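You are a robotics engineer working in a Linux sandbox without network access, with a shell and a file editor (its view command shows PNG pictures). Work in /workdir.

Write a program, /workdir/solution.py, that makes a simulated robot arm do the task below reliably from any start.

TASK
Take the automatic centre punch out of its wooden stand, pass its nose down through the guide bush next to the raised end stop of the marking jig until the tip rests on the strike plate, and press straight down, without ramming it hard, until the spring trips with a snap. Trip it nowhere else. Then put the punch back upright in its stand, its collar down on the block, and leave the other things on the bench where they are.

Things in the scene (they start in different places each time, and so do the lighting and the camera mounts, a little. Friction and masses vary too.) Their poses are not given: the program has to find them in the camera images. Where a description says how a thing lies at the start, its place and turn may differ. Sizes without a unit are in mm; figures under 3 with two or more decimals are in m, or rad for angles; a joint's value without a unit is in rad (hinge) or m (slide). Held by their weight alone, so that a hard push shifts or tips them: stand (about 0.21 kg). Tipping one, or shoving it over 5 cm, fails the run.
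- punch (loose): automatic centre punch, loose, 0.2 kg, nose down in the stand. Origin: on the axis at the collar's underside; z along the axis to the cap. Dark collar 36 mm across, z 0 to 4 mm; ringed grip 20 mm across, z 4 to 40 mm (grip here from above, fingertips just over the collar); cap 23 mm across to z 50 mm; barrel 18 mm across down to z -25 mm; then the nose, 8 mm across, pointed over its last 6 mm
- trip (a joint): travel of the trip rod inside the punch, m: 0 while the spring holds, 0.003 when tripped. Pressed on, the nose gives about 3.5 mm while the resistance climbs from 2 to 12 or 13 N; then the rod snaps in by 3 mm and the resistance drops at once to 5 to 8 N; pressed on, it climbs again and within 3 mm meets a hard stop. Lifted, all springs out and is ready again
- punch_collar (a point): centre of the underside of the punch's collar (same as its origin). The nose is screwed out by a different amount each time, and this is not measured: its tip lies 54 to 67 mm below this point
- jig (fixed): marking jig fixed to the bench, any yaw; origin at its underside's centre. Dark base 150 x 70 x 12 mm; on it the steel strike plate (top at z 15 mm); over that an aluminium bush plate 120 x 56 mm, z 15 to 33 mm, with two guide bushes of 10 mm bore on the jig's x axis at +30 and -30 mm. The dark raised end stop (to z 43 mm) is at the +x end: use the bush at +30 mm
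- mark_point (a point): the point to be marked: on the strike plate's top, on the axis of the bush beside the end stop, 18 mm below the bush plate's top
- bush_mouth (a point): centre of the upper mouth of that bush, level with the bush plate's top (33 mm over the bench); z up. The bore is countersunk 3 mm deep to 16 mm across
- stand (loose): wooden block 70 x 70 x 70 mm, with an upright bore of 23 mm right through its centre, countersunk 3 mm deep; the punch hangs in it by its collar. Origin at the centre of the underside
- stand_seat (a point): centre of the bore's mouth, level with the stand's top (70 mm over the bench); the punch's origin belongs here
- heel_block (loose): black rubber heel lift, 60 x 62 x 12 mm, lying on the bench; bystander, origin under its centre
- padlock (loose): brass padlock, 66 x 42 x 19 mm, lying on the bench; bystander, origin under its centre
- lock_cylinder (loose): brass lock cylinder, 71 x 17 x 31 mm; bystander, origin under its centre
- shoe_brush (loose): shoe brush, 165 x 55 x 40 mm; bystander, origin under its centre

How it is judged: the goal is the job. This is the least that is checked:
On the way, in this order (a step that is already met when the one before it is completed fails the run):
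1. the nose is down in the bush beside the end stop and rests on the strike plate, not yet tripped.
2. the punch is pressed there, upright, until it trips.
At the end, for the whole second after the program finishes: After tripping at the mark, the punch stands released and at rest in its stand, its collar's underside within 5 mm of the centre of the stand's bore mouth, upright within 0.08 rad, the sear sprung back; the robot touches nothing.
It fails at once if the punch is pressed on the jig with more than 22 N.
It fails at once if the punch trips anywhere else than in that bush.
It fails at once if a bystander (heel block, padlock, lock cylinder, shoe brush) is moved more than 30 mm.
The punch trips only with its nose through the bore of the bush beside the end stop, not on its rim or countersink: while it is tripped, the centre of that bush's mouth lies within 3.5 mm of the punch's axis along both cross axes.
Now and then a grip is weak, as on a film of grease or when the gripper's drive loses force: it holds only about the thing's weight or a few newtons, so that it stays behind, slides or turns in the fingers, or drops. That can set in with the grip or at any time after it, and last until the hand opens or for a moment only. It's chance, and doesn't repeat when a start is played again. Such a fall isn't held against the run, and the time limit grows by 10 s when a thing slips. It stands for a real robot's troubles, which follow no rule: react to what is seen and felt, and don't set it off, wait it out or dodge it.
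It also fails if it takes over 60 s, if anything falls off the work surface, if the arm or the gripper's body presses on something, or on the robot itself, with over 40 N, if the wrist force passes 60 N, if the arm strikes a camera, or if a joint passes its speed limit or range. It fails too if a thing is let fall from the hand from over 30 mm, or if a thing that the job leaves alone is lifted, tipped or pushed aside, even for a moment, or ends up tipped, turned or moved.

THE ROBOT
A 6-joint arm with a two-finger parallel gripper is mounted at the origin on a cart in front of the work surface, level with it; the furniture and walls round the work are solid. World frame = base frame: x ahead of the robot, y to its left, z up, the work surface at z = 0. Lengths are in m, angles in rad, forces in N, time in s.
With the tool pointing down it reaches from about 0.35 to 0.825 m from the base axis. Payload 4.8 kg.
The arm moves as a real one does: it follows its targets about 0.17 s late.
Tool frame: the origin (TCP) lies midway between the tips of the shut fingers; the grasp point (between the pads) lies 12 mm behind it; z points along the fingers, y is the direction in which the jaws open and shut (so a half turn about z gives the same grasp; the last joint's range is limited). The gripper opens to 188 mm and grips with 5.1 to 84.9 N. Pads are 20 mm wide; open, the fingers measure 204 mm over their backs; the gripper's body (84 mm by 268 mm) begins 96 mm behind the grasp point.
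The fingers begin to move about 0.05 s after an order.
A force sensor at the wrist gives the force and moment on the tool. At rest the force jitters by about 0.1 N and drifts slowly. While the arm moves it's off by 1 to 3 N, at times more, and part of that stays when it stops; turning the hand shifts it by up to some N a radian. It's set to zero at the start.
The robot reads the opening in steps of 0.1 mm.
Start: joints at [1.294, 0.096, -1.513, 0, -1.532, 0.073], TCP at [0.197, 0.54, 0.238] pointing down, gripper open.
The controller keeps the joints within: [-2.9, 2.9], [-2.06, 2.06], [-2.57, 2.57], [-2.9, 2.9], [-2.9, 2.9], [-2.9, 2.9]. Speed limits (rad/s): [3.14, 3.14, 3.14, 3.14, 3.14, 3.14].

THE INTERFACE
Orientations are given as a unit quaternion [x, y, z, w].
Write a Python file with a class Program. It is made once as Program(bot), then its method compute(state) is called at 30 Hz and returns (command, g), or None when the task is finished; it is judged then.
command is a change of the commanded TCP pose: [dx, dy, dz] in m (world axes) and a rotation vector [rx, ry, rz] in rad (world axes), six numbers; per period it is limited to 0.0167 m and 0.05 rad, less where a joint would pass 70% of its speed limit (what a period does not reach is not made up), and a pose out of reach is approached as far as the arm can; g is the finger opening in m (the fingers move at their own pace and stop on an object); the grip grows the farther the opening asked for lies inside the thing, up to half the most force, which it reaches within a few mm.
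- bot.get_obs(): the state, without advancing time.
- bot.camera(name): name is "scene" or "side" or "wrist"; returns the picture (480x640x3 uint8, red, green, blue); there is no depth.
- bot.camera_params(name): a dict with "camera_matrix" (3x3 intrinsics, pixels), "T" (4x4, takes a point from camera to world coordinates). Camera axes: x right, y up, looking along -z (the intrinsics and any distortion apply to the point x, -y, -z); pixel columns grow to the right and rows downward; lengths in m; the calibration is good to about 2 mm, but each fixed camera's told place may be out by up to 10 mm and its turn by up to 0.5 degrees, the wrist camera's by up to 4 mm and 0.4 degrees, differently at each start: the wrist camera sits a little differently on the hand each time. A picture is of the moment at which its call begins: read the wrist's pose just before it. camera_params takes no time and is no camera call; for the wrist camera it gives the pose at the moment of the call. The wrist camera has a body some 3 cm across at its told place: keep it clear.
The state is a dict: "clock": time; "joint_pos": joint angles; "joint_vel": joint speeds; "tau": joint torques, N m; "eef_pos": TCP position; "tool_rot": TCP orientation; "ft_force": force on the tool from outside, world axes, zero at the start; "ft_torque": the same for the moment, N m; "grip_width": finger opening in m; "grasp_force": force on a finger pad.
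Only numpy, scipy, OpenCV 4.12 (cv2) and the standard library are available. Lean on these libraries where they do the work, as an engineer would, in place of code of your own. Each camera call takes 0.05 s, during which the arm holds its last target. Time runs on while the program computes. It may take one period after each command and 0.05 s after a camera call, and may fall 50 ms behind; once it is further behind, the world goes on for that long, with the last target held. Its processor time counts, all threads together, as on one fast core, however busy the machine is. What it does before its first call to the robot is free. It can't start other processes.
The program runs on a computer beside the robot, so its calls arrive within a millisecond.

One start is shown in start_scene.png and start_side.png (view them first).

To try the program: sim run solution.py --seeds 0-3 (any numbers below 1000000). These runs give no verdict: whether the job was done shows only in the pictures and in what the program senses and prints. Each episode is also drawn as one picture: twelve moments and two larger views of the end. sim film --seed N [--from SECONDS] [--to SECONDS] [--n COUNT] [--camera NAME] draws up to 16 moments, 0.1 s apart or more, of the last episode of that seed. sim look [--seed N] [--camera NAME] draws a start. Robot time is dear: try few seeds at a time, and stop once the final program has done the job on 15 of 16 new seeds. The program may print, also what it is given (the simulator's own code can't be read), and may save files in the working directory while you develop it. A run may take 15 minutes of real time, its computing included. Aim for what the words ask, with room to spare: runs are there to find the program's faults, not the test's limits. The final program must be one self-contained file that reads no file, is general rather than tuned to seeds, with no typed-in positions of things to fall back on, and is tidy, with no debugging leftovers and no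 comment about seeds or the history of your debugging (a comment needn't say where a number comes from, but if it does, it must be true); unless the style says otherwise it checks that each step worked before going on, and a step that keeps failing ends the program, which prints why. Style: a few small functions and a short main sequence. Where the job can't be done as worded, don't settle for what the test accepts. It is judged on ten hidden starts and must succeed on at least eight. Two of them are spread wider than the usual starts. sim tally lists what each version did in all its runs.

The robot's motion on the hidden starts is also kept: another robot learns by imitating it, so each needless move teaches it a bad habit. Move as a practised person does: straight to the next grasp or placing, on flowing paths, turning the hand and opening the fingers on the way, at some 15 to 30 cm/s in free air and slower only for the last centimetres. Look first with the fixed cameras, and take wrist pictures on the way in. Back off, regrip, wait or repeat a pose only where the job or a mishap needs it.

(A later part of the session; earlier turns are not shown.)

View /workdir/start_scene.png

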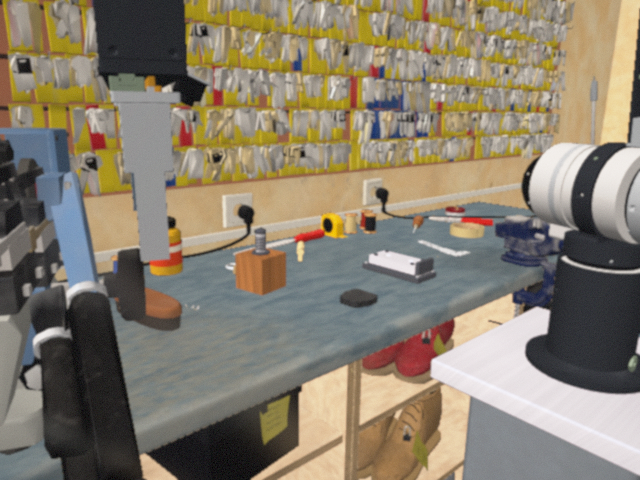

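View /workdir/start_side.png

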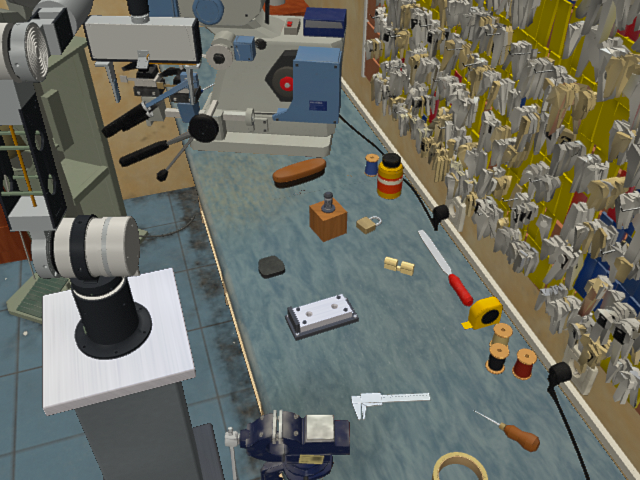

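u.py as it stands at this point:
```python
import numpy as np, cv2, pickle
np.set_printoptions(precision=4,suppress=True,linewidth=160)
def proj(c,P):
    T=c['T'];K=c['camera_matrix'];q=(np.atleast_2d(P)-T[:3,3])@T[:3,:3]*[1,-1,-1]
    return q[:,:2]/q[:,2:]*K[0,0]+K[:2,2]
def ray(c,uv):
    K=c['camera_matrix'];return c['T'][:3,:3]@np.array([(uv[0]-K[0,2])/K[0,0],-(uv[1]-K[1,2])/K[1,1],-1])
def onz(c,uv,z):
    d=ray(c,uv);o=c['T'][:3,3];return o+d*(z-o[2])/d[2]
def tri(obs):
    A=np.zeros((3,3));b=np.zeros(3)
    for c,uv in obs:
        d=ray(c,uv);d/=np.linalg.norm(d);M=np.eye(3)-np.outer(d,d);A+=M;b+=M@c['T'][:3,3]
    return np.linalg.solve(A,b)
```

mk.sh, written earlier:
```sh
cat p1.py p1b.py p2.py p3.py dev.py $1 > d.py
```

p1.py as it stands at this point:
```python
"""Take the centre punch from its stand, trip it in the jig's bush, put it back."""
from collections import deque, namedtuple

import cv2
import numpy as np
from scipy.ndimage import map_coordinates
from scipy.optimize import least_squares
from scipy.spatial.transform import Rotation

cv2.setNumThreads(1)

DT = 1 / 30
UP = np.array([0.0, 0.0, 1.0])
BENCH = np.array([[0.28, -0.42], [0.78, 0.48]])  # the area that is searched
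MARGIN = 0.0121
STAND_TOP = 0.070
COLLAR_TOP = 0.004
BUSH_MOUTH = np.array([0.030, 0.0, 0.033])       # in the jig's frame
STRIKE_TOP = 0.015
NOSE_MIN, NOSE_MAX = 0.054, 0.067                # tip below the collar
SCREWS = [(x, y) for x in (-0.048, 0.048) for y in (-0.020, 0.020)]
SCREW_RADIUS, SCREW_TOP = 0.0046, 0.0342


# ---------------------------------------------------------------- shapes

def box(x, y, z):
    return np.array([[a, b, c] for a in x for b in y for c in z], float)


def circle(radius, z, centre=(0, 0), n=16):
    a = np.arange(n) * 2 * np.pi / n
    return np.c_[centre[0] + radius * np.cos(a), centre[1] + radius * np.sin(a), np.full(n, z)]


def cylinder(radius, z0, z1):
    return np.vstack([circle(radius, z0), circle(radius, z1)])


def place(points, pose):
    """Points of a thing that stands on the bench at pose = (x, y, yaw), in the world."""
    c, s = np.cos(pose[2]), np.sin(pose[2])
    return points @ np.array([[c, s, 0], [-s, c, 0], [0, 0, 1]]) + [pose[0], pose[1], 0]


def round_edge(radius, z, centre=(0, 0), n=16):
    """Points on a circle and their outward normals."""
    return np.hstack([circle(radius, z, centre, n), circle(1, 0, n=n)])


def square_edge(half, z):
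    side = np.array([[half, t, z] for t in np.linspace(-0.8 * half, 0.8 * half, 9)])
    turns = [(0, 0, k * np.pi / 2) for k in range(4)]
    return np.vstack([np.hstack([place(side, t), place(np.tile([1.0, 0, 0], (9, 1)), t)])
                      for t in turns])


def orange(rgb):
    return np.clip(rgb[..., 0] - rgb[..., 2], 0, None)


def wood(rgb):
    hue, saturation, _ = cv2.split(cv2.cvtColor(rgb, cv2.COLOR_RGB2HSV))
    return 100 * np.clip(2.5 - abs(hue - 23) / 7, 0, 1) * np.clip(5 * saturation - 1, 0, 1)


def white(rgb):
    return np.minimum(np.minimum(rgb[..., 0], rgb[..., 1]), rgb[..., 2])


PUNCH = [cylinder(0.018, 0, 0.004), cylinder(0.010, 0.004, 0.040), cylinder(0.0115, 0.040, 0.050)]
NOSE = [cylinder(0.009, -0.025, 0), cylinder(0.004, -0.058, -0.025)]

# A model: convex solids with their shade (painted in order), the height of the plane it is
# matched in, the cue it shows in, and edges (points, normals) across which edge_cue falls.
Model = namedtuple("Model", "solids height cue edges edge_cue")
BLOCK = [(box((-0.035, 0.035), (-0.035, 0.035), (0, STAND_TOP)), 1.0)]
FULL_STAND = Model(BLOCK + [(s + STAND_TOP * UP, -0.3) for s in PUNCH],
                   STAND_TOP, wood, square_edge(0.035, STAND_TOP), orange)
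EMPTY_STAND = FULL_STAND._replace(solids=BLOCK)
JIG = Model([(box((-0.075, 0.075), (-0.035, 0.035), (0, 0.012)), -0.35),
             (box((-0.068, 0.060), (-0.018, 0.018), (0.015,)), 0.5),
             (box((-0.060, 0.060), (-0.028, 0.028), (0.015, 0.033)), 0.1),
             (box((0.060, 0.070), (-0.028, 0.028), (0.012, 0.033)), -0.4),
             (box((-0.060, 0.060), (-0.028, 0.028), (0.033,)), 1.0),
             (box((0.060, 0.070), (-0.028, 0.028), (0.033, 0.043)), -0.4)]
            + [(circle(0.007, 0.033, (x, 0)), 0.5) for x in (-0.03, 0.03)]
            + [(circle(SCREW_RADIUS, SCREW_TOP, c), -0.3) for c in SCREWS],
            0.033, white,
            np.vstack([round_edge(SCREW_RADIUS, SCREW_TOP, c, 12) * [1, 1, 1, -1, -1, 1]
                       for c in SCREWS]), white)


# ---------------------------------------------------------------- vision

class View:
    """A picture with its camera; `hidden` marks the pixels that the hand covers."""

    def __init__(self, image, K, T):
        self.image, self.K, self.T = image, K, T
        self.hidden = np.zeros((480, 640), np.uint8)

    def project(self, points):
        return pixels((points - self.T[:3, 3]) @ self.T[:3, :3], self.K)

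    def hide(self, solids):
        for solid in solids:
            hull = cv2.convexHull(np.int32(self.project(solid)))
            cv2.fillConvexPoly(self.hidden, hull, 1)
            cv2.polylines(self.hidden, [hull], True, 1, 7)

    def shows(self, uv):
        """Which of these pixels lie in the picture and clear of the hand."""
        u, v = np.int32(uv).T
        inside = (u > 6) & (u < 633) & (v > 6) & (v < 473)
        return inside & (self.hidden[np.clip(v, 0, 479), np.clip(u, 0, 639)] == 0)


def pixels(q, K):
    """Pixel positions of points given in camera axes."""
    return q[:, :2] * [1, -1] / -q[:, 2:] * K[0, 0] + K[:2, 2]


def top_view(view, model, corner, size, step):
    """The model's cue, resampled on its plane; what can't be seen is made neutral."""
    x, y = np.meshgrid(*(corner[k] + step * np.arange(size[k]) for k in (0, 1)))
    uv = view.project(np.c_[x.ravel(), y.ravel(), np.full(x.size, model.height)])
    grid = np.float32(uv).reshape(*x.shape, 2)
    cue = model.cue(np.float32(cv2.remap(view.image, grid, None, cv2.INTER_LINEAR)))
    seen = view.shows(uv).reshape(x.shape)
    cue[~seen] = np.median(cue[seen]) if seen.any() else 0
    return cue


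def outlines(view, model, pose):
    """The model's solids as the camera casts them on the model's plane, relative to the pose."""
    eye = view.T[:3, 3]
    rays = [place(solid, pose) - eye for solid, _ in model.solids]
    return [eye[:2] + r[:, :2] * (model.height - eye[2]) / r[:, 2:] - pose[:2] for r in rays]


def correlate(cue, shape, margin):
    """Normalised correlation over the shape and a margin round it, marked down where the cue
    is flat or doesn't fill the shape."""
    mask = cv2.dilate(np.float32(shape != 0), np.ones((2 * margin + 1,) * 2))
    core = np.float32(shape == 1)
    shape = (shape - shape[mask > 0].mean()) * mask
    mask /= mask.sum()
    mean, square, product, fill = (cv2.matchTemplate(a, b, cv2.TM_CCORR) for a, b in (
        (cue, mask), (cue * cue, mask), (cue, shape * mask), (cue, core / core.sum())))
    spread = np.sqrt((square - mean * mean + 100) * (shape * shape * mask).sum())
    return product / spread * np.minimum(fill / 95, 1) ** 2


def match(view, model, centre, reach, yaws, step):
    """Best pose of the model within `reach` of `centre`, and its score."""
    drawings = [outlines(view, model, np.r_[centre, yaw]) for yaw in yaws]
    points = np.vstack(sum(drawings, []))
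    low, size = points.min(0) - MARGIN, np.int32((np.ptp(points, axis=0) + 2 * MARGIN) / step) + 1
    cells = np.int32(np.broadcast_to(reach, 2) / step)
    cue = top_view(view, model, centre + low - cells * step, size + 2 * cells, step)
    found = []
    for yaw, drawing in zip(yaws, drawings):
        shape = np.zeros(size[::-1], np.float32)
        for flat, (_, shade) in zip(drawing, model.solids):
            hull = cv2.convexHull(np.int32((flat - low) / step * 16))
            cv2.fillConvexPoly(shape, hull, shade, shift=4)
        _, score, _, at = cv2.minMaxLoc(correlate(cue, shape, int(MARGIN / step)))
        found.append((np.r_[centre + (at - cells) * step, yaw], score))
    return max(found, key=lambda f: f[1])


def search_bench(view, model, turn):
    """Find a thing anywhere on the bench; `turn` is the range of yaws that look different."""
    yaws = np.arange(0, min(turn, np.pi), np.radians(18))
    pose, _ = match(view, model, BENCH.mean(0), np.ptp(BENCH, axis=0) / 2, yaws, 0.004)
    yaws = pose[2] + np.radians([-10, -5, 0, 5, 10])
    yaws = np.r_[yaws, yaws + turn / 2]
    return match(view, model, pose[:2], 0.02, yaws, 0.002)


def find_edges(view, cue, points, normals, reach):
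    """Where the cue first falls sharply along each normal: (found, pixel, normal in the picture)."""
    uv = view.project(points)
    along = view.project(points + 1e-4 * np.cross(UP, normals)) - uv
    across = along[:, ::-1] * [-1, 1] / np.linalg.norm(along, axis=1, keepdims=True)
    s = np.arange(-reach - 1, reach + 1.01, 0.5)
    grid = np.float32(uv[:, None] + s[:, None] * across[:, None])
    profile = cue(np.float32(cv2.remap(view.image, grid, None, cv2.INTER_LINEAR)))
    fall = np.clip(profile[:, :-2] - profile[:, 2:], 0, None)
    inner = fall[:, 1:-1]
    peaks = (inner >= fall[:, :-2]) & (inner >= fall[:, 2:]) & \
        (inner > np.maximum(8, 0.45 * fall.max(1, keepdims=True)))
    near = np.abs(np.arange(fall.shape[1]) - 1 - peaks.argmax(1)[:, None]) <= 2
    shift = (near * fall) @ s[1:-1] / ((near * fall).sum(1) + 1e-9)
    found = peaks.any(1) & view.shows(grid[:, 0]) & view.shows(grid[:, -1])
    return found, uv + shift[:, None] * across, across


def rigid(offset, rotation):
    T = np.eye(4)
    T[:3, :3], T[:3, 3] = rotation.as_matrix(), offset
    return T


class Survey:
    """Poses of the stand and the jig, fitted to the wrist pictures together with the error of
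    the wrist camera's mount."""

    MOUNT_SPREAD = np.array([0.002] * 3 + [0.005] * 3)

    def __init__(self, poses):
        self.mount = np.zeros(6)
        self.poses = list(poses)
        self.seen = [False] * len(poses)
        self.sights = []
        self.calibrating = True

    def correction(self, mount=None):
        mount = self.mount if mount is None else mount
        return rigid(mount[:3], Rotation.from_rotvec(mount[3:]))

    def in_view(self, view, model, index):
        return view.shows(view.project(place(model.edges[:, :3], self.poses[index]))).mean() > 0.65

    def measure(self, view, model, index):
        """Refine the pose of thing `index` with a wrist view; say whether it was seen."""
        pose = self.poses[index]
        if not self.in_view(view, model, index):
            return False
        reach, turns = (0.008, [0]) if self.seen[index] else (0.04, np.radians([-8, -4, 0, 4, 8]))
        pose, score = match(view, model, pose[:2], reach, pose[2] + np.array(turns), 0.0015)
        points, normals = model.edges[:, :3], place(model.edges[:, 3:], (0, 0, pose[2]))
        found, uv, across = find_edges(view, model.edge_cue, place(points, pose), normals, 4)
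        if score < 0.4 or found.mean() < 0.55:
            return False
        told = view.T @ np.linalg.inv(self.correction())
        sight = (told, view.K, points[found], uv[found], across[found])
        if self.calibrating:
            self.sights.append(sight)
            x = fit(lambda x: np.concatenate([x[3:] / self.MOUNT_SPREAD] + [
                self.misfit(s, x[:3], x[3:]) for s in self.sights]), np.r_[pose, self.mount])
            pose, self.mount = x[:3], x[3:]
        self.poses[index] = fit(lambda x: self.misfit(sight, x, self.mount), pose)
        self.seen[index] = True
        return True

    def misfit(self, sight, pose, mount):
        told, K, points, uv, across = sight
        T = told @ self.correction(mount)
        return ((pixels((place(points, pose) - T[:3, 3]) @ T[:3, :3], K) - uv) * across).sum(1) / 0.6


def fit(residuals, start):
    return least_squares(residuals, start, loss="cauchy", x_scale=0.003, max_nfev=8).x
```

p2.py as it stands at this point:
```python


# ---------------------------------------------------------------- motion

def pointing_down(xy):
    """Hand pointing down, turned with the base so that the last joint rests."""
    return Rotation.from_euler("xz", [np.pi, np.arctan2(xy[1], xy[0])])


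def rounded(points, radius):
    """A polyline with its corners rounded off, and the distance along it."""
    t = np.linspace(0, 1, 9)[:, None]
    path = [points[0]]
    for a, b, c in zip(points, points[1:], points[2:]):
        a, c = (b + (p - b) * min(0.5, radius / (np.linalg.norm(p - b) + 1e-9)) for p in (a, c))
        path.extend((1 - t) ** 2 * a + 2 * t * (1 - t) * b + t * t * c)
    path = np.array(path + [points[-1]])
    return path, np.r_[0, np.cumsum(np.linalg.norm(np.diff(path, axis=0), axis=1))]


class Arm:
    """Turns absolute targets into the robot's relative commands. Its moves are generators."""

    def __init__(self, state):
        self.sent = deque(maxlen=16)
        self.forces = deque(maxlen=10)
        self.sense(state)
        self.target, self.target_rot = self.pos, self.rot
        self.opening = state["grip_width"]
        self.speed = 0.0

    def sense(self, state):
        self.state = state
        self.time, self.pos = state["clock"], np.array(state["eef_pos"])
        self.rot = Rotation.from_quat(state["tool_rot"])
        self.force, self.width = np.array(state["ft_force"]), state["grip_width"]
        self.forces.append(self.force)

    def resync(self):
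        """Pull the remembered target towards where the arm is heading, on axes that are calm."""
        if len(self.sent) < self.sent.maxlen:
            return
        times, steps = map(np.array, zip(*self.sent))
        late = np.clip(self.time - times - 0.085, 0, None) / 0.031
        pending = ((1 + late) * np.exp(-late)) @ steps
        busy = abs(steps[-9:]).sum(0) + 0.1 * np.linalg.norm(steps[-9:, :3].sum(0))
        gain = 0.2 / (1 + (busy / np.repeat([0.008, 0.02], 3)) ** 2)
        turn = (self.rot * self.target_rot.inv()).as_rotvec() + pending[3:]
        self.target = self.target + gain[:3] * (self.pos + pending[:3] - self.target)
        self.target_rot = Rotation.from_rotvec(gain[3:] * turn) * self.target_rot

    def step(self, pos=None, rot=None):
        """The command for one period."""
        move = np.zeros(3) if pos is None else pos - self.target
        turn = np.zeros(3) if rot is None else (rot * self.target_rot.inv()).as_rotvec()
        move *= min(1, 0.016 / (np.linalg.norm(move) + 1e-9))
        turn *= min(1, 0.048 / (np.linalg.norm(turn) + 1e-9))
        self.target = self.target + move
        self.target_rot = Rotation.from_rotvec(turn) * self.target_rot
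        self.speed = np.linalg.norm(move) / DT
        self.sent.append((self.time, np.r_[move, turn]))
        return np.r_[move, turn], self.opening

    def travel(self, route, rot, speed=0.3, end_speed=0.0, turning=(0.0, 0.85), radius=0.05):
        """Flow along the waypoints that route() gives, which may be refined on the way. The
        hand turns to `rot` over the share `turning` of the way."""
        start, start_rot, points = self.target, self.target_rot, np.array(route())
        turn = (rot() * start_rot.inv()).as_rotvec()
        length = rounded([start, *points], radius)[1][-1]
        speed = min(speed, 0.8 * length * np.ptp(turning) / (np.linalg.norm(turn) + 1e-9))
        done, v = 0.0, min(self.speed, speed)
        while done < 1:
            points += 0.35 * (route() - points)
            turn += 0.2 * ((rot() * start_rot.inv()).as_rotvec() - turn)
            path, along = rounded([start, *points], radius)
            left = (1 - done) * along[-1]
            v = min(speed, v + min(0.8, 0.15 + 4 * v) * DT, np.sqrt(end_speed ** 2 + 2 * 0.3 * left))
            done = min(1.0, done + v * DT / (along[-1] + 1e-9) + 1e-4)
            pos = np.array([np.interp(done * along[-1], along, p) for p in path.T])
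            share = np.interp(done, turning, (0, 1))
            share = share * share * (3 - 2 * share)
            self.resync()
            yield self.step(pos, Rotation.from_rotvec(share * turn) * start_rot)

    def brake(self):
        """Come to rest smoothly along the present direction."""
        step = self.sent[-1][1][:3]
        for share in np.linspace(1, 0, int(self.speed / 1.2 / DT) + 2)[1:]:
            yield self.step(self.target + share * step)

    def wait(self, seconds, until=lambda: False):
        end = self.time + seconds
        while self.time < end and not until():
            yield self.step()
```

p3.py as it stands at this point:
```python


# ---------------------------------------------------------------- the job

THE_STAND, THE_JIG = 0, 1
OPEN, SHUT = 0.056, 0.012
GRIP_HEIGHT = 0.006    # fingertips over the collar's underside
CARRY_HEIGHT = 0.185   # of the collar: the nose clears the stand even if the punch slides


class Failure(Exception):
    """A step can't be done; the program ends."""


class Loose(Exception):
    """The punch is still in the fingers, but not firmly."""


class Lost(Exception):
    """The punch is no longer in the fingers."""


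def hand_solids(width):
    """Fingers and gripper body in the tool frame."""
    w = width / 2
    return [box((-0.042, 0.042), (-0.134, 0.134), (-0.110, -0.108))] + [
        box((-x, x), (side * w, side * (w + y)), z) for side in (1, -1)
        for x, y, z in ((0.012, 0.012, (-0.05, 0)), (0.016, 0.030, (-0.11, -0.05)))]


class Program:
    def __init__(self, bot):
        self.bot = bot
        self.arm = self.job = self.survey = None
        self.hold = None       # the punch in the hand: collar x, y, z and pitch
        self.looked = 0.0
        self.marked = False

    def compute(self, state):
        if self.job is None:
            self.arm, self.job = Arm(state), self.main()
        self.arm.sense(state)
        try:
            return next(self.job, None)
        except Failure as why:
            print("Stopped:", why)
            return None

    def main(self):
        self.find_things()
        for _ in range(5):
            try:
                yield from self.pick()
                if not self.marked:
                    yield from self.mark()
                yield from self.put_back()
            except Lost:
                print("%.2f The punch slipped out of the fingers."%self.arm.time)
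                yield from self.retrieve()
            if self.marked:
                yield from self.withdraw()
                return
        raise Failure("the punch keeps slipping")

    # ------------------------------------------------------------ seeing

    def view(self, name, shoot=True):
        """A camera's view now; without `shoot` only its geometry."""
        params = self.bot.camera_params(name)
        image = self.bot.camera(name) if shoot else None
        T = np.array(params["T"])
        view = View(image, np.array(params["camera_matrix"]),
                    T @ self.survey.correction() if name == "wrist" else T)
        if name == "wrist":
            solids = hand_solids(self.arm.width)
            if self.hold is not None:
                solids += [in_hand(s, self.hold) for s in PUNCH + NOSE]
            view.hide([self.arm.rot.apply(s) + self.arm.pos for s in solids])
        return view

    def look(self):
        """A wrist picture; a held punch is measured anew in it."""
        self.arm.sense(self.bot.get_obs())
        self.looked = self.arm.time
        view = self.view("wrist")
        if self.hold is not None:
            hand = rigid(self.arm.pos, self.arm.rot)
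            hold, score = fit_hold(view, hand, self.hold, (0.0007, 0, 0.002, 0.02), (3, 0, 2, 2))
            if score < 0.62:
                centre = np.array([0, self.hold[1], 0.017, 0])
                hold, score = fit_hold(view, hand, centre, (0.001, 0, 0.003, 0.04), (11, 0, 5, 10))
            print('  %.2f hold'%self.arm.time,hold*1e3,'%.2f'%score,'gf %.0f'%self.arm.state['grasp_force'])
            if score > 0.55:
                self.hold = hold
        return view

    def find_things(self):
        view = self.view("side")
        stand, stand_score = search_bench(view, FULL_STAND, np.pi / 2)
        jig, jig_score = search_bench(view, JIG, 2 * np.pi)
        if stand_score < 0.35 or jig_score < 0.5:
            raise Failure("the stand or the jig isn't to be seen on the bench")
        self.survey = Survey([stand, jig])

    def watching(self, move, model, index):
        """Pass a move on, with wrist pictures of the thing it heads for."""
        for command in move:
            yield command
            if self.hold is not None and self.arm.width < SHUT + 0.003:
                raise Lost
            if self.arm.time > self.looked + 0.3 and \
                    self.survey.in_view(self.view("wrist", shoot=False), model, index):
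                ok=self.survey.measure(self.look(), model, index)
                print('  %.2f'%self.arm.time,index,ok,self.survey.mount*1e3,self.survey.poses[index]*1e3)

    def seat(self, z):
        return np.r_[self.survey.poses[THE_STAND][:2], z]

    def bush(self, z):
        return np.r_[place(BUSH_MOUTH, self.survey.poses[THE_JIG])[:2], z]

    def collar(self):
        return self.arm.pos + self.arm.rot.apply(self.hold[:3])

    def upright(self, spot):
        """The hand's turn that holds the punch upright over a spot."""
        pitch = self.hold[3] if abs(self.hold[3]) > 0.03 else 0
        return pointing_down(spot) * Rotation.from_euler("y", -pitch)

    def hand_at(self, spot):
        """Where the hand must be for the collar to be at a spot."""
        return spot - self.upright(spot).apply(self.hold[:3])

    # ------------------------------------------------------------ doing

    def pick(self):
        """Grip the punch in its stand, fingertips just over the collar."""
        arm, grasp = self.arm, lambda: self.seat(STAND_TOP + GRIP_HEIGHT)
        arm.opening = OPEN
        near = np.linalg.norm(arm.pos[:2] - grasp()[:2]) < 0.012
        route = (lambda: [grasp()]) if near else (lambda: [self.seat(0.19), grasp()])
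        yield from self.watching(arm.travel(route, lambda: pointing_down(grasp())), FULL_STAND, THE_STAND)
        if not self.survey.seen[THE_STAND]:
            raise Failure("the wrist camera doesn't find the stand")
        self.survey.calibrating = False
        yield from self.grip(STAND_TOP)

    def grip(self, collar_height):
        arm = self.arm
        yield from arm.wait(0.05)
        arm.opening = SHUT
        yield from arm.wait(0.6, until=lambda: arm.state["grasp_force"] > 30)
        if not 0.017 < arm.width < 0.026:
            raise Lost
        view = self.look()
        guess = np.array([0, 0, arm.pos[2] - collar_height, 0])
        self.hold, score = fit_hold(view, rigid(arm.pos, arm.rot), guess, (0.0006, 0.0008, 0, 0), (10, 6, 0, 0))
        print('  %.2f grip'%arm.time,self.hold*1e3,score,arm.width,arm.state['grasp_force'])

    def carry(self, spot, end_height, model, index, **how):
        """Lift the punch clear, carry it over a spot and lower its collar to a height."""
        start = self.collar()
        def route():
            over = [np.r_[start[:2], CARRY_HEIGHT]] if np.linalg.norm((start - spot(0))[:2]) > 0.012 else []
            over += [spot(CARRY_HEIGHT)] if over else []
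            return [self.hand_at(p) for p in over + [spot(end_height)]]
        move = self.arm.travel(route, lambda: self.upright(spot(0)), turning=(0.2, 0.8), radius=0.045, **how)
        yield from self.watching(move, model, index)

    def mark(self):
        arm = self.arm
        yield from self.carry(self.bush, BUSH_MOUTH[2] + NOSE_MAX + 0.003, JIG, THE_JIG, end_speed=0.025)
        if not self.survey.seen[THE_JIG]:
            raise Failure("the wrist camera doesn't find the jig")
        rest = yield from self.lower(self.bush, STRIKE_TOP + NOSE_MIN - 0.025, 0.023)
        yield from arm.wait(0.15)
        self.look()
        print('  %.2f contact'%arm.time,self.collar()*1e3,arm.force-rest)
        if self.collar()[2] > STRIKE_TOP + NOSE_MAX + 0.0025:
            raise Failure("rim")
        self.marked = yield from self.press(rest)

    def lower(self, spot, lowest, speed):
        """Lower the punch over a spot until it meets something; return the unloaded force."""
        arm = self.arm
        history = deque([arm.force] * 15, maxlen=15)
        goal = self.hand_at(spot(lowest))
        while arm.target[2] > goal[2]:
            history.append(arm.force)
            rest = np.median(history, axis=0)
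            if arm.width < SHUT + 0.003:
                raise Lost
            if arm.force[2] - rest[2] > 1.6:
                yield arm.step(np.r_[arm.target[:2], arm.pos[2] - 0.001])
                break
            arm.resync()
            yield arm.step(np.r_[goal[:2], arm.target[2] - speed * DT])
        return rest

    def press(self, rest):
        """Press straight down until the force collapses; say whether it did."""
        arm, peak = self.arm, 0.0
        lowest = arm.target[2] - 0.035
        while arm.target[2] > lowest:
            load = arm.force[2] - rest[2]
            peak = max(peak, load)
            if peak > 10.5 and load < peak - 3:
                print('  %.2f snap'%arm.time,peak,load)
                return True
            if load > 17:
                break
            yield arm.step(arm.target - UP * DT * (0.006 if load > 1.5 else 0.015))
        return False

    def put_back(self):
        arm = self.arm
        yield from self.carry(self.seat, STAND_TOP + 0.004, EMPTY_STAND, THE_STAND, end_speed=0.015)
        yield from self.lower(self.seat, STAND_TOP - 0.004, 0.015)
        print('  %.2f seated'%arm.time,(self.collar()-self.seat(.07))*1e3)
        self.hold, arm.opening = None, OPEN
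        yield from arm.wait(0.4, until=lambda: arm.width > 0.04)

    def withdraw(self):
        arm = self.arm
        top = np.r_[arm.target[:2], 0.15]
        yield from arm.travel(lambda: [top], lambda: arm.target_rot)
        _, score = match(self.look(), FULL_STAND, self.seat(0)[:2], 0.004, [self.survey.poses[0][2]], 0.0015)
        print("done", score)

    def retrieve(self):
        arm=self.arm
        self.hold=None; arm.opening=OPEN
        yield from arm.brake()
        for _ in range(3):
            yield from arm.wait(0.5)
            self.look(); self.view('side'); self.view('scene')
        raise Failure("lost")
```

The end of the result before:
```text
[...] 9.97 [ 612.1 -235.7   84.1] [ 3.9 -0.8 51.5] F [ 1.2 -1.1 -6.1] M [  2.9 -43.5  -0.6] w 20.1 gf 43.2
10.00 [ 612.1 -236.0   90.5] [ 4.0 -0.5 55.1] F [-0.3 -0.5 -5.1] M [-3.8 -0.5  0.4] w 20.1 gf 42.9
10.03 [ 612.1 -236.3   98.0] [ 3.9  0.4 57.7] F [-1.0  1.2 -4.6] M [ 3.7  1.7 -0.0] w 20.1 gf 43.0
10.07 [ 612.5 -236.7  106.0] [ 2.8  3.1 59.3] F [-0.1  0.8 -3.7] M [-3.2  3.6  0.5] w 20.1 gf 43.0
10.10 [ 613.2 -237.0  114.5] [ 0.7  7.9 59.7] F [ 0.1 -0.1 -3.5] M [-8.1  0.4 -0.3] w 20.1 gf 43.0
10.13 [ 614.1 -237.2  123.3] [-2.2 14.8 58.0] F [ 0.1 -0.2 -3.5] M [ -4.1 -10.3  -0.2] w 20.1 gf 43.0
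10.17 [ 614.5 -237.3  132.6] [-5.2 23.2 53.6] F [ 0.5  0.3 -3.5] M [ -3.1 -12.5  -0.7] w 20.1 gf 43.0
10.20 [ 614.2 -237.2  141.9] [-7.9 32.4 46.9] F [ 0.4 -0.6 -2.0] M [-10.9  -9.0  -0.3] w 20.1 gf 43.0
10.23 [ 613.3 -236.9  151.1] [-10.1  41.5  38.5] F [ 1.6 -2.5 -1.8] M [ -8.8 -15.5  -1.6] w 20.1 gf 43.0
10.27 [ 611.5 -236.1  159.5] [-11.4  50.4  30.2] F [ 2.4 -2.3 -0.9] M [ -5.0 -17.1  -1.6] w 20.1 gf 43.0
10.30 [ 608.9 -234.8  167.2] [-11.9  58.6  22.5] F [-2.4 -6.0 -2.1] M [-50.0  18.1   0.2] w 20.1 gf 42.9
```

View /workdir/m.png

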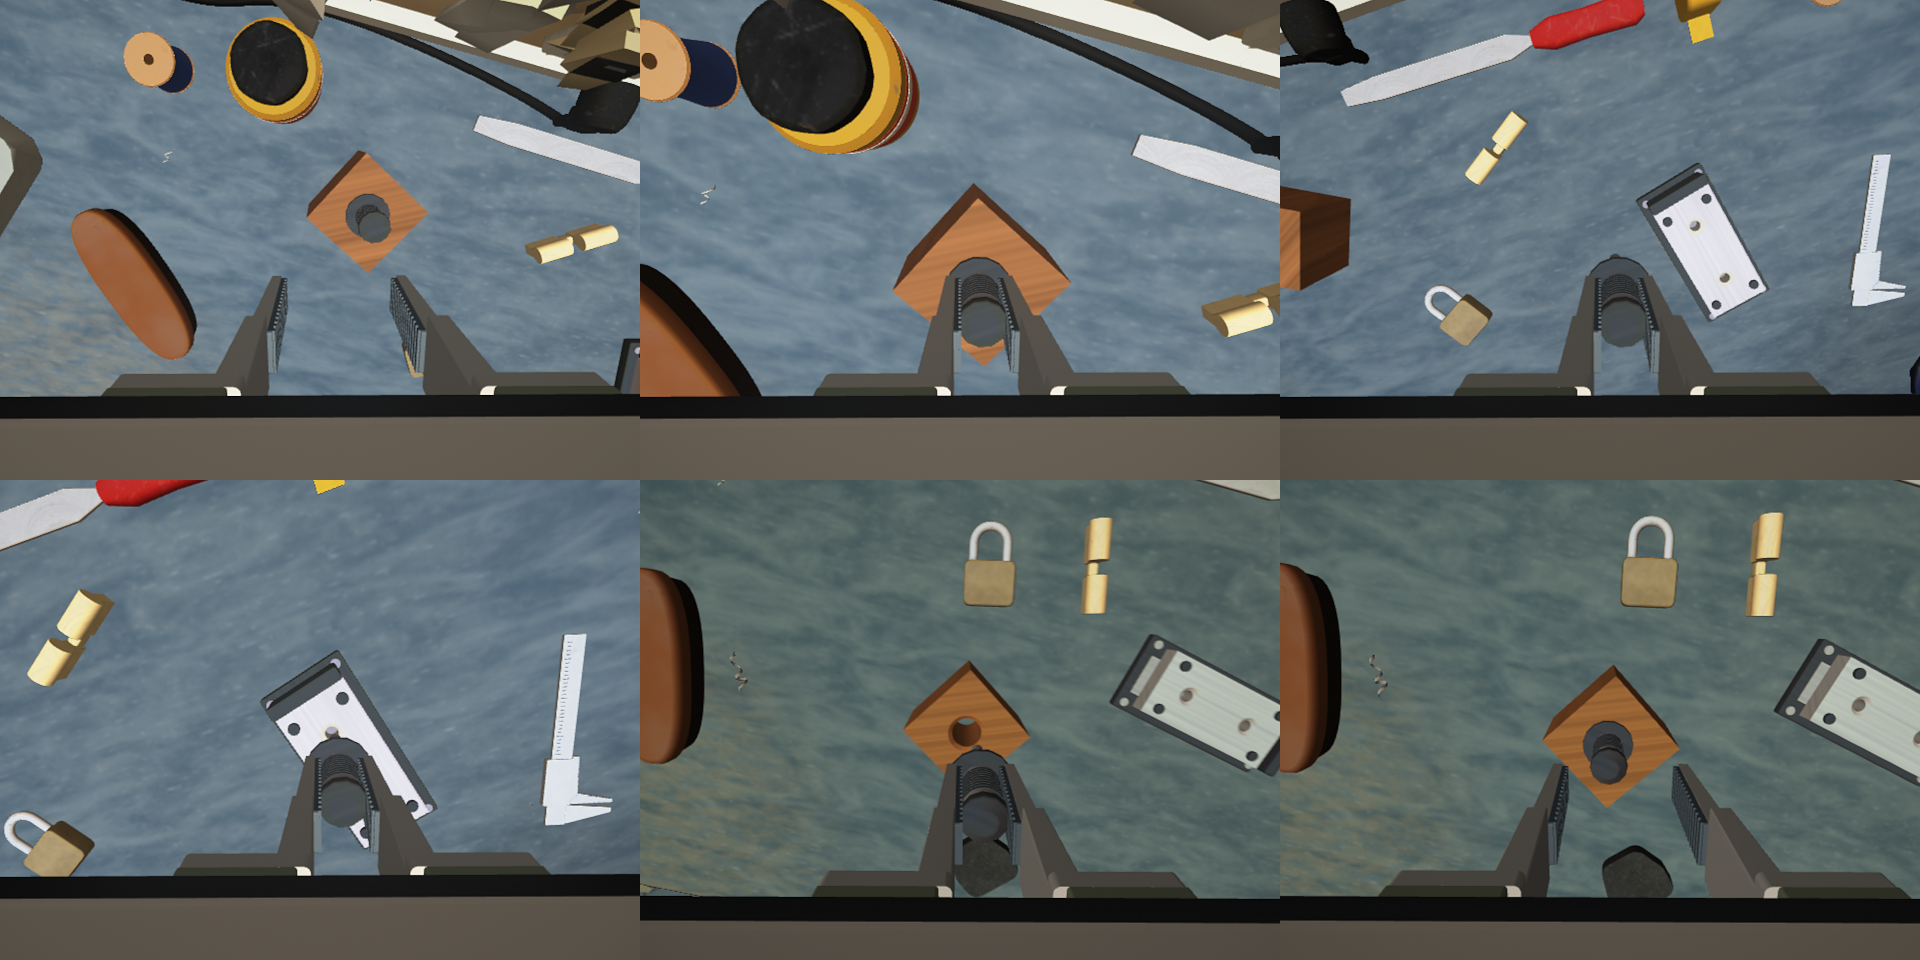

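```bash
cd /workdir; python3 -c "
from u import *
from scipy.spatial.transform import Rotation as R
np.set_printoptions(precision=1,floatmode='fixed')
log,pics=pickle.load(open('logs/002.pkl','rb'))
L=[l for l in log if 4.0<l[0]['clock']<4.9];q0=L[3][0]['joint_pos']
for st,p,c in L: print('%.2f'%st['clock'],(st['joint_pos']-q0)*1e3,st['tau'],p[2].round(4),st['eef_pos']*1e3,R.from_quat(st['tool_rot']).apply([0,0,1e3])[:2])
"
```

```text
4.03 [-0.5  0.0  0.4 -0.6 -0.7 -0.3] [  4.1 -22.6  13.7  -0.1   0.7   0.1] 0.076 [674.7 175.7  75.2] [-1.4  0.1]
4.06 [-0.2  0.1  0.2 -0.6 -0.3 -0.2] [  4.2 -22.5  13.7  -0.0   0.7   0.2] 0.076 [674.7 175.9  75.0] [-1.3  0.1]
4.09 [ 0.2  0.1  0.0 -1.5 -0.3  0.3] [  4.1 -22.5  13.6  -0.0   0.8   0.1] 0.076 [674.7 175.8  75.0] [-1.1 -0.8]
4.12 [0.0 0.0 0.0 0.0 0.0 0.0] [  4.3 -22.1  13.3  -0.3   0.8   0.2] 0.0762 [674.6 176.2  75.0] [-1.3  0.7]
4.21 [ 0.2 -0.0 -0.1 -0.2  0.2  0.2] [  4.5 -21.7  13.1  -0.3   0.8   0.1] 0.0766 [674.6 176.3  74.9] [-1.1  0.6]
4.24 [ 0.1 -0.0 -0.1 -0.1  0.2  0.2] [  4.5 -21.9  13.0  -0.3   0.8   0.2] 0.0773 [674.7 176.3  74.9] [-1.1  0.7]
4.28 [ 0.1 -0.0 -0.1 -0.1  0.1  0.3] [  4.5 -22.5  13.2  -0.3   0.7   0.1] 0.0781 [674.6 176.3  75.0] [-1.1  0.7]
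4.31 [ 0.2 -0.0 -0.1 -0.2  0.2  0.4] [  4.5 -23.5  13.7  -0.4   0.6   0.2] 0.0793 [674.6 176.3  74.9] [-1.1  0.6]
4.34 [ 0.2 -0.0 -0.1 -0.2  0.2  0.6] [  4.5 -25.2  14.6  -0.4   0.3   0.2] 0.0807 [674.7 176.3  75.0] [-1.1  0.6]
4.38 [ 0.1 -0.0 -0.1 -0.1  0.2  0.7] [  4.5 -27.4  15.8  -0.5  -0.2   0.1] 0.0825 [674.6 176.3  74.9] [-1.1  0.7]
4.41 [ 0.3 -0.0 -0.1 -0.3  0.2  0.9] [  5.1 -30.4  17.7  -0.6  -0.9   0.1] 0.0847 [674.7 176.3  75.0] [-1.0  0.5]
4.44 [ 0.6 -0.0 -0.1 -0.2 -0.3  1.1] [  5.0 -34.3  20.1  -0.7  -1.1   0.1] 0.0874 [674.4 176.5  74.9] [-1.5  0.4]
4.47 [ 1.0 -0.0 -0.0 -0.1 -1.9  1.2] [  4.4 -39.3  23.4  -0.7  -1.2   0.1] 0.0906 [673.8 176.6  75.0] [-3.1  0.0]
4.51 [ 1.5  0.0  0.1 -0.2 -4.7  1.4] [  4.1 -45.5  25.1  -0.9  -1.1   0.1] 0.0943 [672.8 176.6  75.0] [-5.6 -0.9]
4.54 [ 1.7  0.4  0.8  0.1 -8.0  1.4] [  4.7 -53.2  26.8  -0.9  -1.1   0.1] 0.0987 [671.8 176.6  75.1] [-8.5 -1.5]
4.58 [  2.0   0.2   1.9   0.1 -12.3   1.5] [  4.4 -54.9  29.2  -1.0  -0.9   0.1] 0.1039 [670.8 176.5  75.8] [-11.4  -2.5]
4.61 [  2.2  -1.1   4.2   0.2 -17.3   1.6] [  4.3 -54.9  29.5  -1.2  -0.7   0.1] 0.1099 [670.4 176.5  77.9] [-12.7  -2.9]
4.64 [  2.3  -3.4   7.9   0.2 -22.5   1.6] [  4.4 -53.4  28.6  -1.3  -0.8   0.2] 0.1168 [670.7 176.7  81.5] [-11.9  -2.5]
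4.67 [  2.5  -6.5  12.6   0.2 -28.0   1.6] [  4.1 -52.1  27.8  -1.5  -0.8   0.2] 0.1246 [671.4 177.0  86.0] [-9.8 -1.9]
4.71 [  2.5 -10.0  18.1   0.2 -34.2   1.7] [  4.1 -51.5  27.5  -1.6  -0.8   0.1] 0.1333 [672.4 177.4  91.3] [-7.1 -1.0]
4.74 [  2.5 -13.9  24.2   0.2 -41.4   1.6] [  3.9 -51.3  27.5  -1.8  -0.9   0.1] 0.1429 [673.3 177.7  97.3] [-4.4 -0.1]
4.78 [  2.5 -18.0  31.1   0.2 -50.2   1.6] [  3.7 -51.3  27.8  -1.9  -0.9   0.1] 0.1529 [673.9 177.9 103.7] [-2.4  0.5]
4.81 [  2.5 -22.2  39.1   0.1 -60.5   1.7] [  3.3 -51.0  27.9  -2.0  -0.8   0.1] 0.1627 [674.5 178.1 110.8] [-0.6  1.1]
4.84 [  2.5 -26.5  48.0   0.2 -72.3   1.6] [  2.7 -50.6  27.8  -2.1  -0.9   0.1] 0.172 [675.0 178.3 118.5] [0.8 1.6]
4.88 [  2.5 -30.8  57.9   0.2 -85.3   1.6] [  0.7 -50.8  27.5  -2.1  -0.9   0.1] 0.1797 [675.3 178.4 126.7] [2.0 2.0]
```

```bash
cd /workdir; python3 - <<'E'
s=open('p1.py').read()
s=s.replace('''"""The model's cue, resampled on its plane; what can't be seen is made neutral."""''','''"""The model's cue resampled on its plane, and where it can be seen."""''')
s=s.replace("""    cue[~seen] = np.median(cue[seen]) if seen.any() else 0
    return cue
""","""    return cue * seen, seen
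""")
s=s.replace("def correlate(cue, shape, margin):","def correlate(cue, shape, margin, seen):")
s=s.replace("""np.ones((2 * margin + 1,) * 2))
    core = np.float32(shape == 1)
""","""np.ones((2 * margin + 1,) * 2)) * seen
    core = np.float32(shape == 1) * seen
    if core.sum() < 0.25 * (shape == 1).sum():
        return np.zeros((1, 1), np.float32)
""")
s=s.replace("""    cue = top_view(view, model, centre + low - cells * step, size + 2 * cells, step)
""","""    cue, seen = top_view(view, model, centre + low - cells * step, size + 2 * cells, step)
    seen = seen[cells[1]:, cells[0]:][:size[1], :size[0]]
""")
s=s.replace("int(MARGIN / step)))","int(MARGIN / step), seen))")
s=s.replace(".mean() > 0.65",".mean() > 0.55").replace("found.mean() < 0.55","found.mean() < 0.48")
open('p1.py','w').write(s)
s=open('p2.py').read()
s=s.replace("""    def wait(self""",'''    def ease_up(self):
        """Rise the first millimetres slowly: the big joints stick, and the hand would swing."""
        start, rise = self.target, self.pos[2] + 0.006 - self.target[2]
        for share in np.linspace(0, 1, 11)[1:]:
            yield self.step(start + UP * rise * (1 - (1 - share) ** 2))

    def wait(self''')
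s=s.replace("min(0.8, 0.15 + 4 * v)","min(0.8, 0.25 + 5 * v)")
open('p2.py','w').write(s)
s=open('p3.py').read()
s=s.replace("""        start = self.collar()
        def route""","""        start = self.collar()
        yield from self.arm.ease_up()
        def route""")
s=s.replace("deque([arm.force] * 15, maxlen=15)","deque(arm.forces, maxlen=15)")
s=s.replace("""if arm.force[2] - rest[2] > 1.6:
                yield arm.step(np.r_[arm.target[:2], arm.pos[2] - 0.001])""","""if arm.time > settled and min(history[-1][2], history[-2][2]) > rest[2] + 1.4:
                yield arm.step(np.r_[arm.target[:2], arm.pos[2] - 0.0003])""")
s=s.replace("goal = self.hand_at(spot(lowest))","goal, settled = self.hand_at(spot(lowest)), arm.time + 0.2")
s=s.replace("""            if self.arm.time > self.looked + 0.3 and \\
                    self.survey.in_view(self.view("wrist", shoot=False), model, index):
""","""            since = self.arm.time - self.looked
            if since > 0.3 and (self.hold is not None and since > 0.8 or
                                self.survey.in_view(self.view("wrist", shoot=False), model, index)):
""")
open('p3.py','w').write(s)
E
sh mk.sh; sim run d.py --seeds 4-9 | grep -v ' [01] True'
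```

```text
seed 4: ran (15.72 s, 0.29 s of it while the program computed)
  peaks (forces smoothed over 0.04 s; joint_speed as a share of its limit): {'wrist_N': 10.77, 'joint_speed': 0.18}
  printed:
      1.82 0 False [0. 0. 0. 0. 0. 0.] [ 672.   170.  1082.1]
      3.91 grip [-0.24  0.    4.85  0.  ] 0.7788109421730042 0.020176 42.574364730971865
      4.72 hold [1.75 0.   8.69 0.  ] 0.77 gf 42
      4.72 1 False [-0.84 -1.67  1.71 -0.59 -0.09 -3.13] [ 538.   -196.    226.89]
      5.54 hold [1.86 0.   8.69 3.2 ] 0.76 gf 42
      5.54 1 False [-0.84 -1.67  1.71 -0.59 -0.09 -3.13] [ 538.   -196.    226.89]
      5.99 hold [1.86 0.   8.69 3.2 ] 0.76 gf 42
      6.33 hold [1.86 0.   8.69 3.2 ] 0.76 gf 42
      6.64 hold [1.69 0.   8.69 1.6 ] 0.72 gf 42
      8.56 hold [ 0.99  0.    9.49 -7.2 ] 0.72 gf 42
      8.56 contact [ 571.04 -182.68   71.09] [-0.44 -0.14  5.53]
      9.64 snap 13.445288848244042 8.794324211965366
      10.01 hold [1.38 0.   9.57 1.6 ] 0.74 gf 42
      10.01 0 False [-0.84 -1.67  1.71 -0.59 -0.09 -3.13] [ 676.19  174.79 1088.37]
      10.82 hold [1.55 0.   9.57 6.4 ] 0.73 gf 42
      10.82 0 False [-0.84 -1.67  1.71 -0.59 -0.09 -3.13] [ 676.19  174.79 1088.37]
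      11.21 hold [1.66 0.   9.57 9.6 ] 0.76 gf 42
      11.53 hold [1.66 0.   9.57 9.6 ] 0.76 gf 42
      11.84 hold [1.66 0.   9.57 6.4 ] 0.76 gf 42
      12.16 hold [1.66 0.   9.57 6.4 ] 0.78 gf 42
      12.47 hold [1.66 0.   9.57 6.4 ] 0.68 gf 42
      12.79 hold [1.55 0.   9.57 6.4 ] 0.77 gf 42
      13.34 seated [ 0.26 -0.01 -0.76]
    done 0.8076387047767639
    weak [4.06, 4.16, 4.26, 4.36, 4.46]
    log 6 end 14.4
seed 5: ran (14.75 s, 0.2 s of it while the program computed)
  peaks (forces smoothed over 0.04 s; joint_speed as a share of its limit): {'wrist_N': 10.91, 'joint_speed': 0.23}
  printed:
      1.38 0 False [0. 0. 0. 0. 0. 0.] [ 486.    186.   1431.17]
      3.40 grip [0.14 0.19 4.88 0.  ] 0.8420638799667358 0.020176 42.47480090969475
      4.22 hold [0.42 0.19 4.4  3.2 ] 0.87 gf 42
      4.22 1 False [-1.51 -2.19  1.36 -1.92  1.53 -4.36] [ 428.   -138.   5026.55]
      5.03 hold [ 2.52  0.19  9.84 45.6 ] 0.87 gf 42
      5.35 hold [ 2.52  0.19  9.84 45.6 ] 0.86 gf 42
      5.67 hold [ 2.41  0.19 10.16 45.6 ] 0.84 gf 42
      5.98 hold [ 2.52  0.19 10.16 48.8 ] 0.84 gf 42
      6.30 hold [ 2.24  0.19 10.96 52.  ] 0.85 gf 42
      7.72 hold [ 1.68  0.19 11.76 52.  ] 0.82 gf 42
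      7.72 contact [ 439.76 -172.57   77.24] [-0.22  0.39  6.25]
      8.73 snap 12.809623824716894 9.197690157967575
      9.10 hold [ 2.66  0.19 11.84 72.8 ] 0.84 gf 42
      9.10 0 False [-1.51 -2.19  1.36 -1.92  1.53 -4.36] [ 487.24  173.69 1489.7 ]
      9.92 hold [ 2.02  0.19 11.68 56.  ] 0.86 gf 42
      9.92 0 False [-1.51 -2.19  1.36 -1.92  1.53 -4.36] [ 487.24  173.69 1489.7 ]
      10.23 hold [ 2.19  0.19 11.68 57.6 ] 0.84 gf 42
      10.55 hold [ 2.19  0.19 11.68 57.6 ] 0.86 gf 42
      10.87 hold [ 2.08  0.19 11.68 57.6 ] 0.86 gf 42
      11.18 hold [ 2.08  0.19 12.   56.  ] 0.71 gf 42
      11.50 hold [ 2.36  0.19 11.68 60.8 ] 0.78 gf 42
      11.82 hold [ 2.19  0.19 11.68 60.8 ] 0.86 gf 42
      12.37 seated [-0.41  0.09 -0.97]
    done 0.8254404067993164
    weak [4.57, 4.67]
    log 7 end 13.4
seed 6: ran (16.38 s, 0.58 s of it while the program computed)
  peaks (forces smoothed over 0.04 s; joint_speed as a share of its limit): {'wrist_N': 10.61, 'joint_speed': 0.18}
  printed:
      1.46 0 False [0. 0. 0. 0. 0. 0.] [ 552.   284.  1343.9]
      3.02 0 False [-3.09 -0.35 -2.94 -0.48  3.19 -3.11] [ 535.95  269.02 1398.51]
      3.61 grip [ 0.1 -1.6  5.2  0. ] 0.8667466640472412 0.020176 42.49610089464113
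      4.42 hold [ 0.1 -1.6  5.2  0. ] 0.85 gf 42
      4.42 1 False [-3.09 -0.35 -2.94 -0.48  3.19 -3.11] [ 638.   -206.   2600.54]
      5.24 hold [ 0.1 -1.6  5.2  0. ] 0.71 gf 42
      5.24 1 False [-3.09 -0.35 -2.94 -0.48  3.19 -3.11] [ 638.   -206.   2600.54]
      5.62 hold [ 0.1 -1.6  5.2  0. ] 0.85 gf 42
      5.62 1 False [-3.09 -0.35 -2.94 -0.48  3.19 -3.11] [ 638.   -206.   2600.54]
      5.94 hold [ 0.1 -1.6  5.2  0. ] 0.85 gf 42
      6.25 hold [ 0.1 -1.6  5.2  0. ] 0.84 gf 42
      6.57 hold [ 0.1 -1.6  5.2  0. ] 0.85 gf 42
      6.88 hold [-0.02 -1.6   4.88 -6.4 ] 0.85 gf 42
      7.20 hold [-0.02 -1.6   4.88 -6.4 ] 0.85 gf 42
      8.92 hold [-0.02 -1.6   4.88 -6.4 ] 0.85 gf 42
      8.92 contact [ 599.4  -197.04   69.59] [ 0.   -0.05  5.39]
      10.03 snap 12.567103697868777 7.591690984122372
      10.40 hold [-0.02 -1.6   4.88 -6.4 ] 0.85 gf 42
      10.40 0 False [-3.09 -0.35 -2.94 -0.48  3.19 -3.11] [ 535.95  269.02 1398.51]
      11.22 hold [ 1.02 -1.6   4.72 16.8 ] 0.74 gf 42
      11.22 0 False [-3.09 -0.35 -2.94 -0.48  3.19 -3.11] [ 535.95  269.02 1398.51]
      11.97 hold [ 1.02 -1.6   4.72 16.8 ] 0.85 gf 42
      12.28 hold [ 1.02 -1.6   4.72 16.8 ] 0.75 gf 42
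      12.60 hold [ 0.91 -1.6   5.04 16.8 ] 0.71 gf 42
      12.92 hold [ 0.91 -1.6   5.04 16.8 ] 0.85 gf 42
      13.23 hold [ 0.91 -1.6   5.04 16.8 ] 0.82 gf 42
      13.55 hold [ 0.8  -1.6   5.04 13.6 ] 0.86 gf 42
      13.97 seated [ 0.77 -0.78  0.19]
    done 0.8337041735649109
    weak []
    log 8 end 15.0
seed 7: ran (15.84 s, 0.53 s of it while the program computed)
  peaks (forces smoothed over 0.04 s; joint_speed as a share of its limit): {'wrist_N': 10.56, 'joint_speed': 0.2}
  printed:
      1.43 0 False [0. 0. 0. 0. 0. 0.] [462.   206.   855.21]
      3.52 grip [-0.26 -1.73  5.27  0.  ] 0.8544967174530029 0.020176 42.49117278959602
      4.33 hold [ 0.16 -1.73  4.39  3.2 ] 0.85 gf 42
      4.33 1 False [-0.3   0.69  0.23  1.79  6.45 -6.52] [ 616.   -210.   5253.44]
      5.15 hold [ 0.04 -1.73  4.39  3.2 ] 0.76 gf 42
      5.15 1 False [-0.3   0.69  0.23  1.79  6.45 -6.52] [ 616.   -210.   5253.44]
      5.47 hold [ 0.16 -1.73  4.39  3.2 ] 0.86 gf 42
      5.79 hold [ 0.04 -1.73  4.39  0.  ] 0.85 gf 42
      6.11 hold [ 0.16 -1.73  4.39  3.2 ] 0.85 gf 42
      6.42 hold [ 0.04 -1.73  4.39  0.  ] 0.83 gf 42
      6.74 hold [ 0.04 -1.73  4.39  0.  ] 0.85 gf 42
      8.49 hold [-0.07 -1.73  4.39 -3.2 ] 0.84 gf 42
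      8.49 contact [ 638.23 -239.5    76.63] [ 0.17 -0.52  5.71]
      9.61 snap 12.589259579965763 8.358930185050243
      9.97 hold [-0.07 -1.73  4.39 -3.2 ] 0.86 gf 42
      9.97 0 False [-0.3   0.69  0.23  1.79  6.45 -6.52] [466.21 197.59 791.1 ]
      10.79 hold [ 0.46 -1.73  4.55 10.4 ] 0.86 gf 42
      10.79 0 False [-0.3   0.69  0.23  1.79  6.45 -6.52] [466.21 197.59 791.1 ]
      11.61 hold [ 0.58 -1.73  4.23 10.4 ] 0.86 gf 42
      11.61 0 False [-0.3   0.69  0.23  1.79  6.45 -6.52] [466.21 197.59 791.1 ]
      11.93 hold [ 0.58 -1.73  4.23 10.4 ] 0.76 gf 42
      12.24 hold [ 0.58 -1.73  4.23 10.4 ] 0.86 gf 42
      12.56 hold [ 0.58 -1.73  4.23 10.4 ] 0.86 gf 42
      12.88 hold [ 0.58 -1.73  4.23 10.4 ] 0.81 gf 42
      13.43 seated [ 0.76 -1.82  0.97]
    done 0.2527109384536743
    weak []
    log 5 end 14.5
seed 8: ran (16.29 s, 0.42 s of it while the program computed)
  peaks (forces smoothed over 0.04 s; joint_speed as a share of its limit): {'wrist_N': 10.6, 'joint_speed': 0.19}
  printed:
      3.33 grip [-0.34 -1.41  5.58  0.  ] 0.8779457211494446 0.020176 42.491135251766536
      4.15 hold [-0.22 -1.41  5.74  1.6 ] 0.86 gf 42
      4.15 1 False [ 0.07  1.4  -0.85 -0.48  6.45  2.85] [ 598.   -236.   5201.08]
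      4.97 hold [-0.22 -1.41  5.74  1.6 ] 0.71 gf 42
      4.97 1 False [ 0.07  1.4  -0.85 -0.48  6.45  2.85] [ 598.   -236.   5201.08]
      5.58 hold [-0.22 -1.41  5.74  1.6 ] 0.88 gf 42
      5.89 hold [-0.22 -1.41  5.74  1.6 ] 0.88 gf 42
      6.21 hold [-0.22 -1.41  5.74  1.6 ] 0.88 gf 42
      6.53 hold [-0.34 -1.41  5.74  1.6 ] 0.85 gf 42
      6.84 hold [-0.34 -1.41  5.74  1.6 ] 0.85 gf 42
      8.56 hold [-0.45 -1.41  5.74 -1.6 ] 0.86 gf 42
      8.56 contact [ 610.55 -248.55   75.41] [-0.16  0.25  5.5 ]
      9.68 snap 12.75596547503116 8.247628642802557
      10.04 hold [-0.45 -1.41  5.74 -1.6 ] 0.86 gf 42
      10.04 0 False [ 0.07  1.4  -0.85 -0.48  6.45  2.85] [495.37 292.71 793.43]
      10.86 hold [ 0.25 -1.41  5.74 13.6 ] 0.86 gf 42
      10.86 0 False [ 0.07  1.4  -0.85 -0.48  6.45  2.85] [495.37 292.71 793.43]
      11.68 hold [ 0.48 -1.41  5.74 20.  ] 0.88 gf 42
      11.68 0 False [ 0.07  1.4  -0.85 -0.48  6.45  2.85] [495.37 292.71 793.43]
      11.99 hold [ 0.48 -1.41  5.74 20.  ] 0.88 gf 42
      12.31 hold [ 0.48 -1.41  5.74 20.  ] 0.78 gf 42
      12.62 hold [ 0.48 -1.41  5.74 20.  ] 0.88 gf 42
      12.94 hold [ 0.48 -1.41  5.74 20.  ] 0.87 gf 42
      13.26 hold [ 0.48 -1.41  5.74 20.  ] 0.84 gf 42
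      13.91 seated [ 0.66 -0.61 -0.19]
    done 0.8535658121109009
    weak []
    log 10 end 14.9
seed 9: ran (14.92 s, 0.49 s of it while the program computed)
  peaks (forces smoothed over 0.04 s; joint_speed as a share of its limit): {'wrist_N': 10.85, 'joint_speed': 0.23}
  printed:
      1.82 0 False [0. 0. 0. 0. 0. 0.] [ 482.     50.   1431.17]
      3.92 grip [0.14 0.19 4.56 0.  ] 0.7667466998100281 0.020176 42.48646069318056
      4.73 hold [0.68 0.19 3.92 5.6 ] 0.76 gf 42
      4.73 1 False [-1.33 -0.1  -1.38 -3.64  5.11 -2.33] [ 572.  -222.  3996.8]
      5.18 hold [0.68 0.19 3.92 5.6 ] 0.78 gf 42
      5.18 1 False [-1.33 -0.1  -1.38 -3.64  5.11 -2.33] [ 572.  -222.  3996.8]
      5.50 hold [0.68 0.19 3.92 5.6 ] 0.77 gf 42
      5.83 hold [0.68 0.19 3.92 5.6 ] 0.75 gf 42
      6.14 hold [0.68 0.19 3.92 2.4 ] 0.77 gf 42
      6.46 hold [0.68 0.19 3.92 2.4 ] 0.74 gf 42
      6.78 hold [ 0.68  0.19  3.44 -2.4 ] 0.72 gf 42
      8.22 hold [ 0.56  0.19  3.44 -2.4 ] 0.70 gf 42
      8.22 contact [ 562.17 -246.82   80.7 ] [ 0.02 -0.04  5.61]
      9.31 snap 12.952829007950944 8.775666066884789
      9.68 hold [ 0.56  0.19  3.44 -2.4 ] 0.70 gf 43
      9.68 0 False [-1.33 -0.1  -1.38 -3.64  5.11 -2.33] [ 491.1    42.39 1497.1 ]
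      10.49 hold [ 1.49  0.19  3.12 12.8 ] 0.75 gf 43
      10.49 0 False [-1.33 -0.1  -1.38 -3.64  5.11 -2.33] [ 491.1    42.39 1497.1 ]
      11.01 hold [ 1.49  0.19  3.12 12.8 ] 0.75 gf 43
      11.32 hold [ 1.49  0.19  3.12 12.8 ] 0.77 gf 43
      11.64 hold [ 1.49  0.19  3.12 12.8 ] 0.75 gf 43
      11.96 hold [ 1.49  0.19  3.12 12.8 ] 0.75 gf 43
      12.51 seated [ 0.93 -1.19  1.39]
    done 0.3087502121925354
    weak []
    log 9 end 13.6
seed 4 drawn, picture: /workdir/pics/film_14_4.png
seed 5 drawn, picture: /workdir/pics/film_14_5.png
seed 6 drawn, picture: /workdir/pics/film_14_6.png
seed 7 drawn, picture: /workdir/pics/film_14_7.png
seed 8 drawn, picture: /workdir/pics/film_14_8.png
seed 9 drawn, picture: /workdir/pics/film_14_9.png
6 run
```

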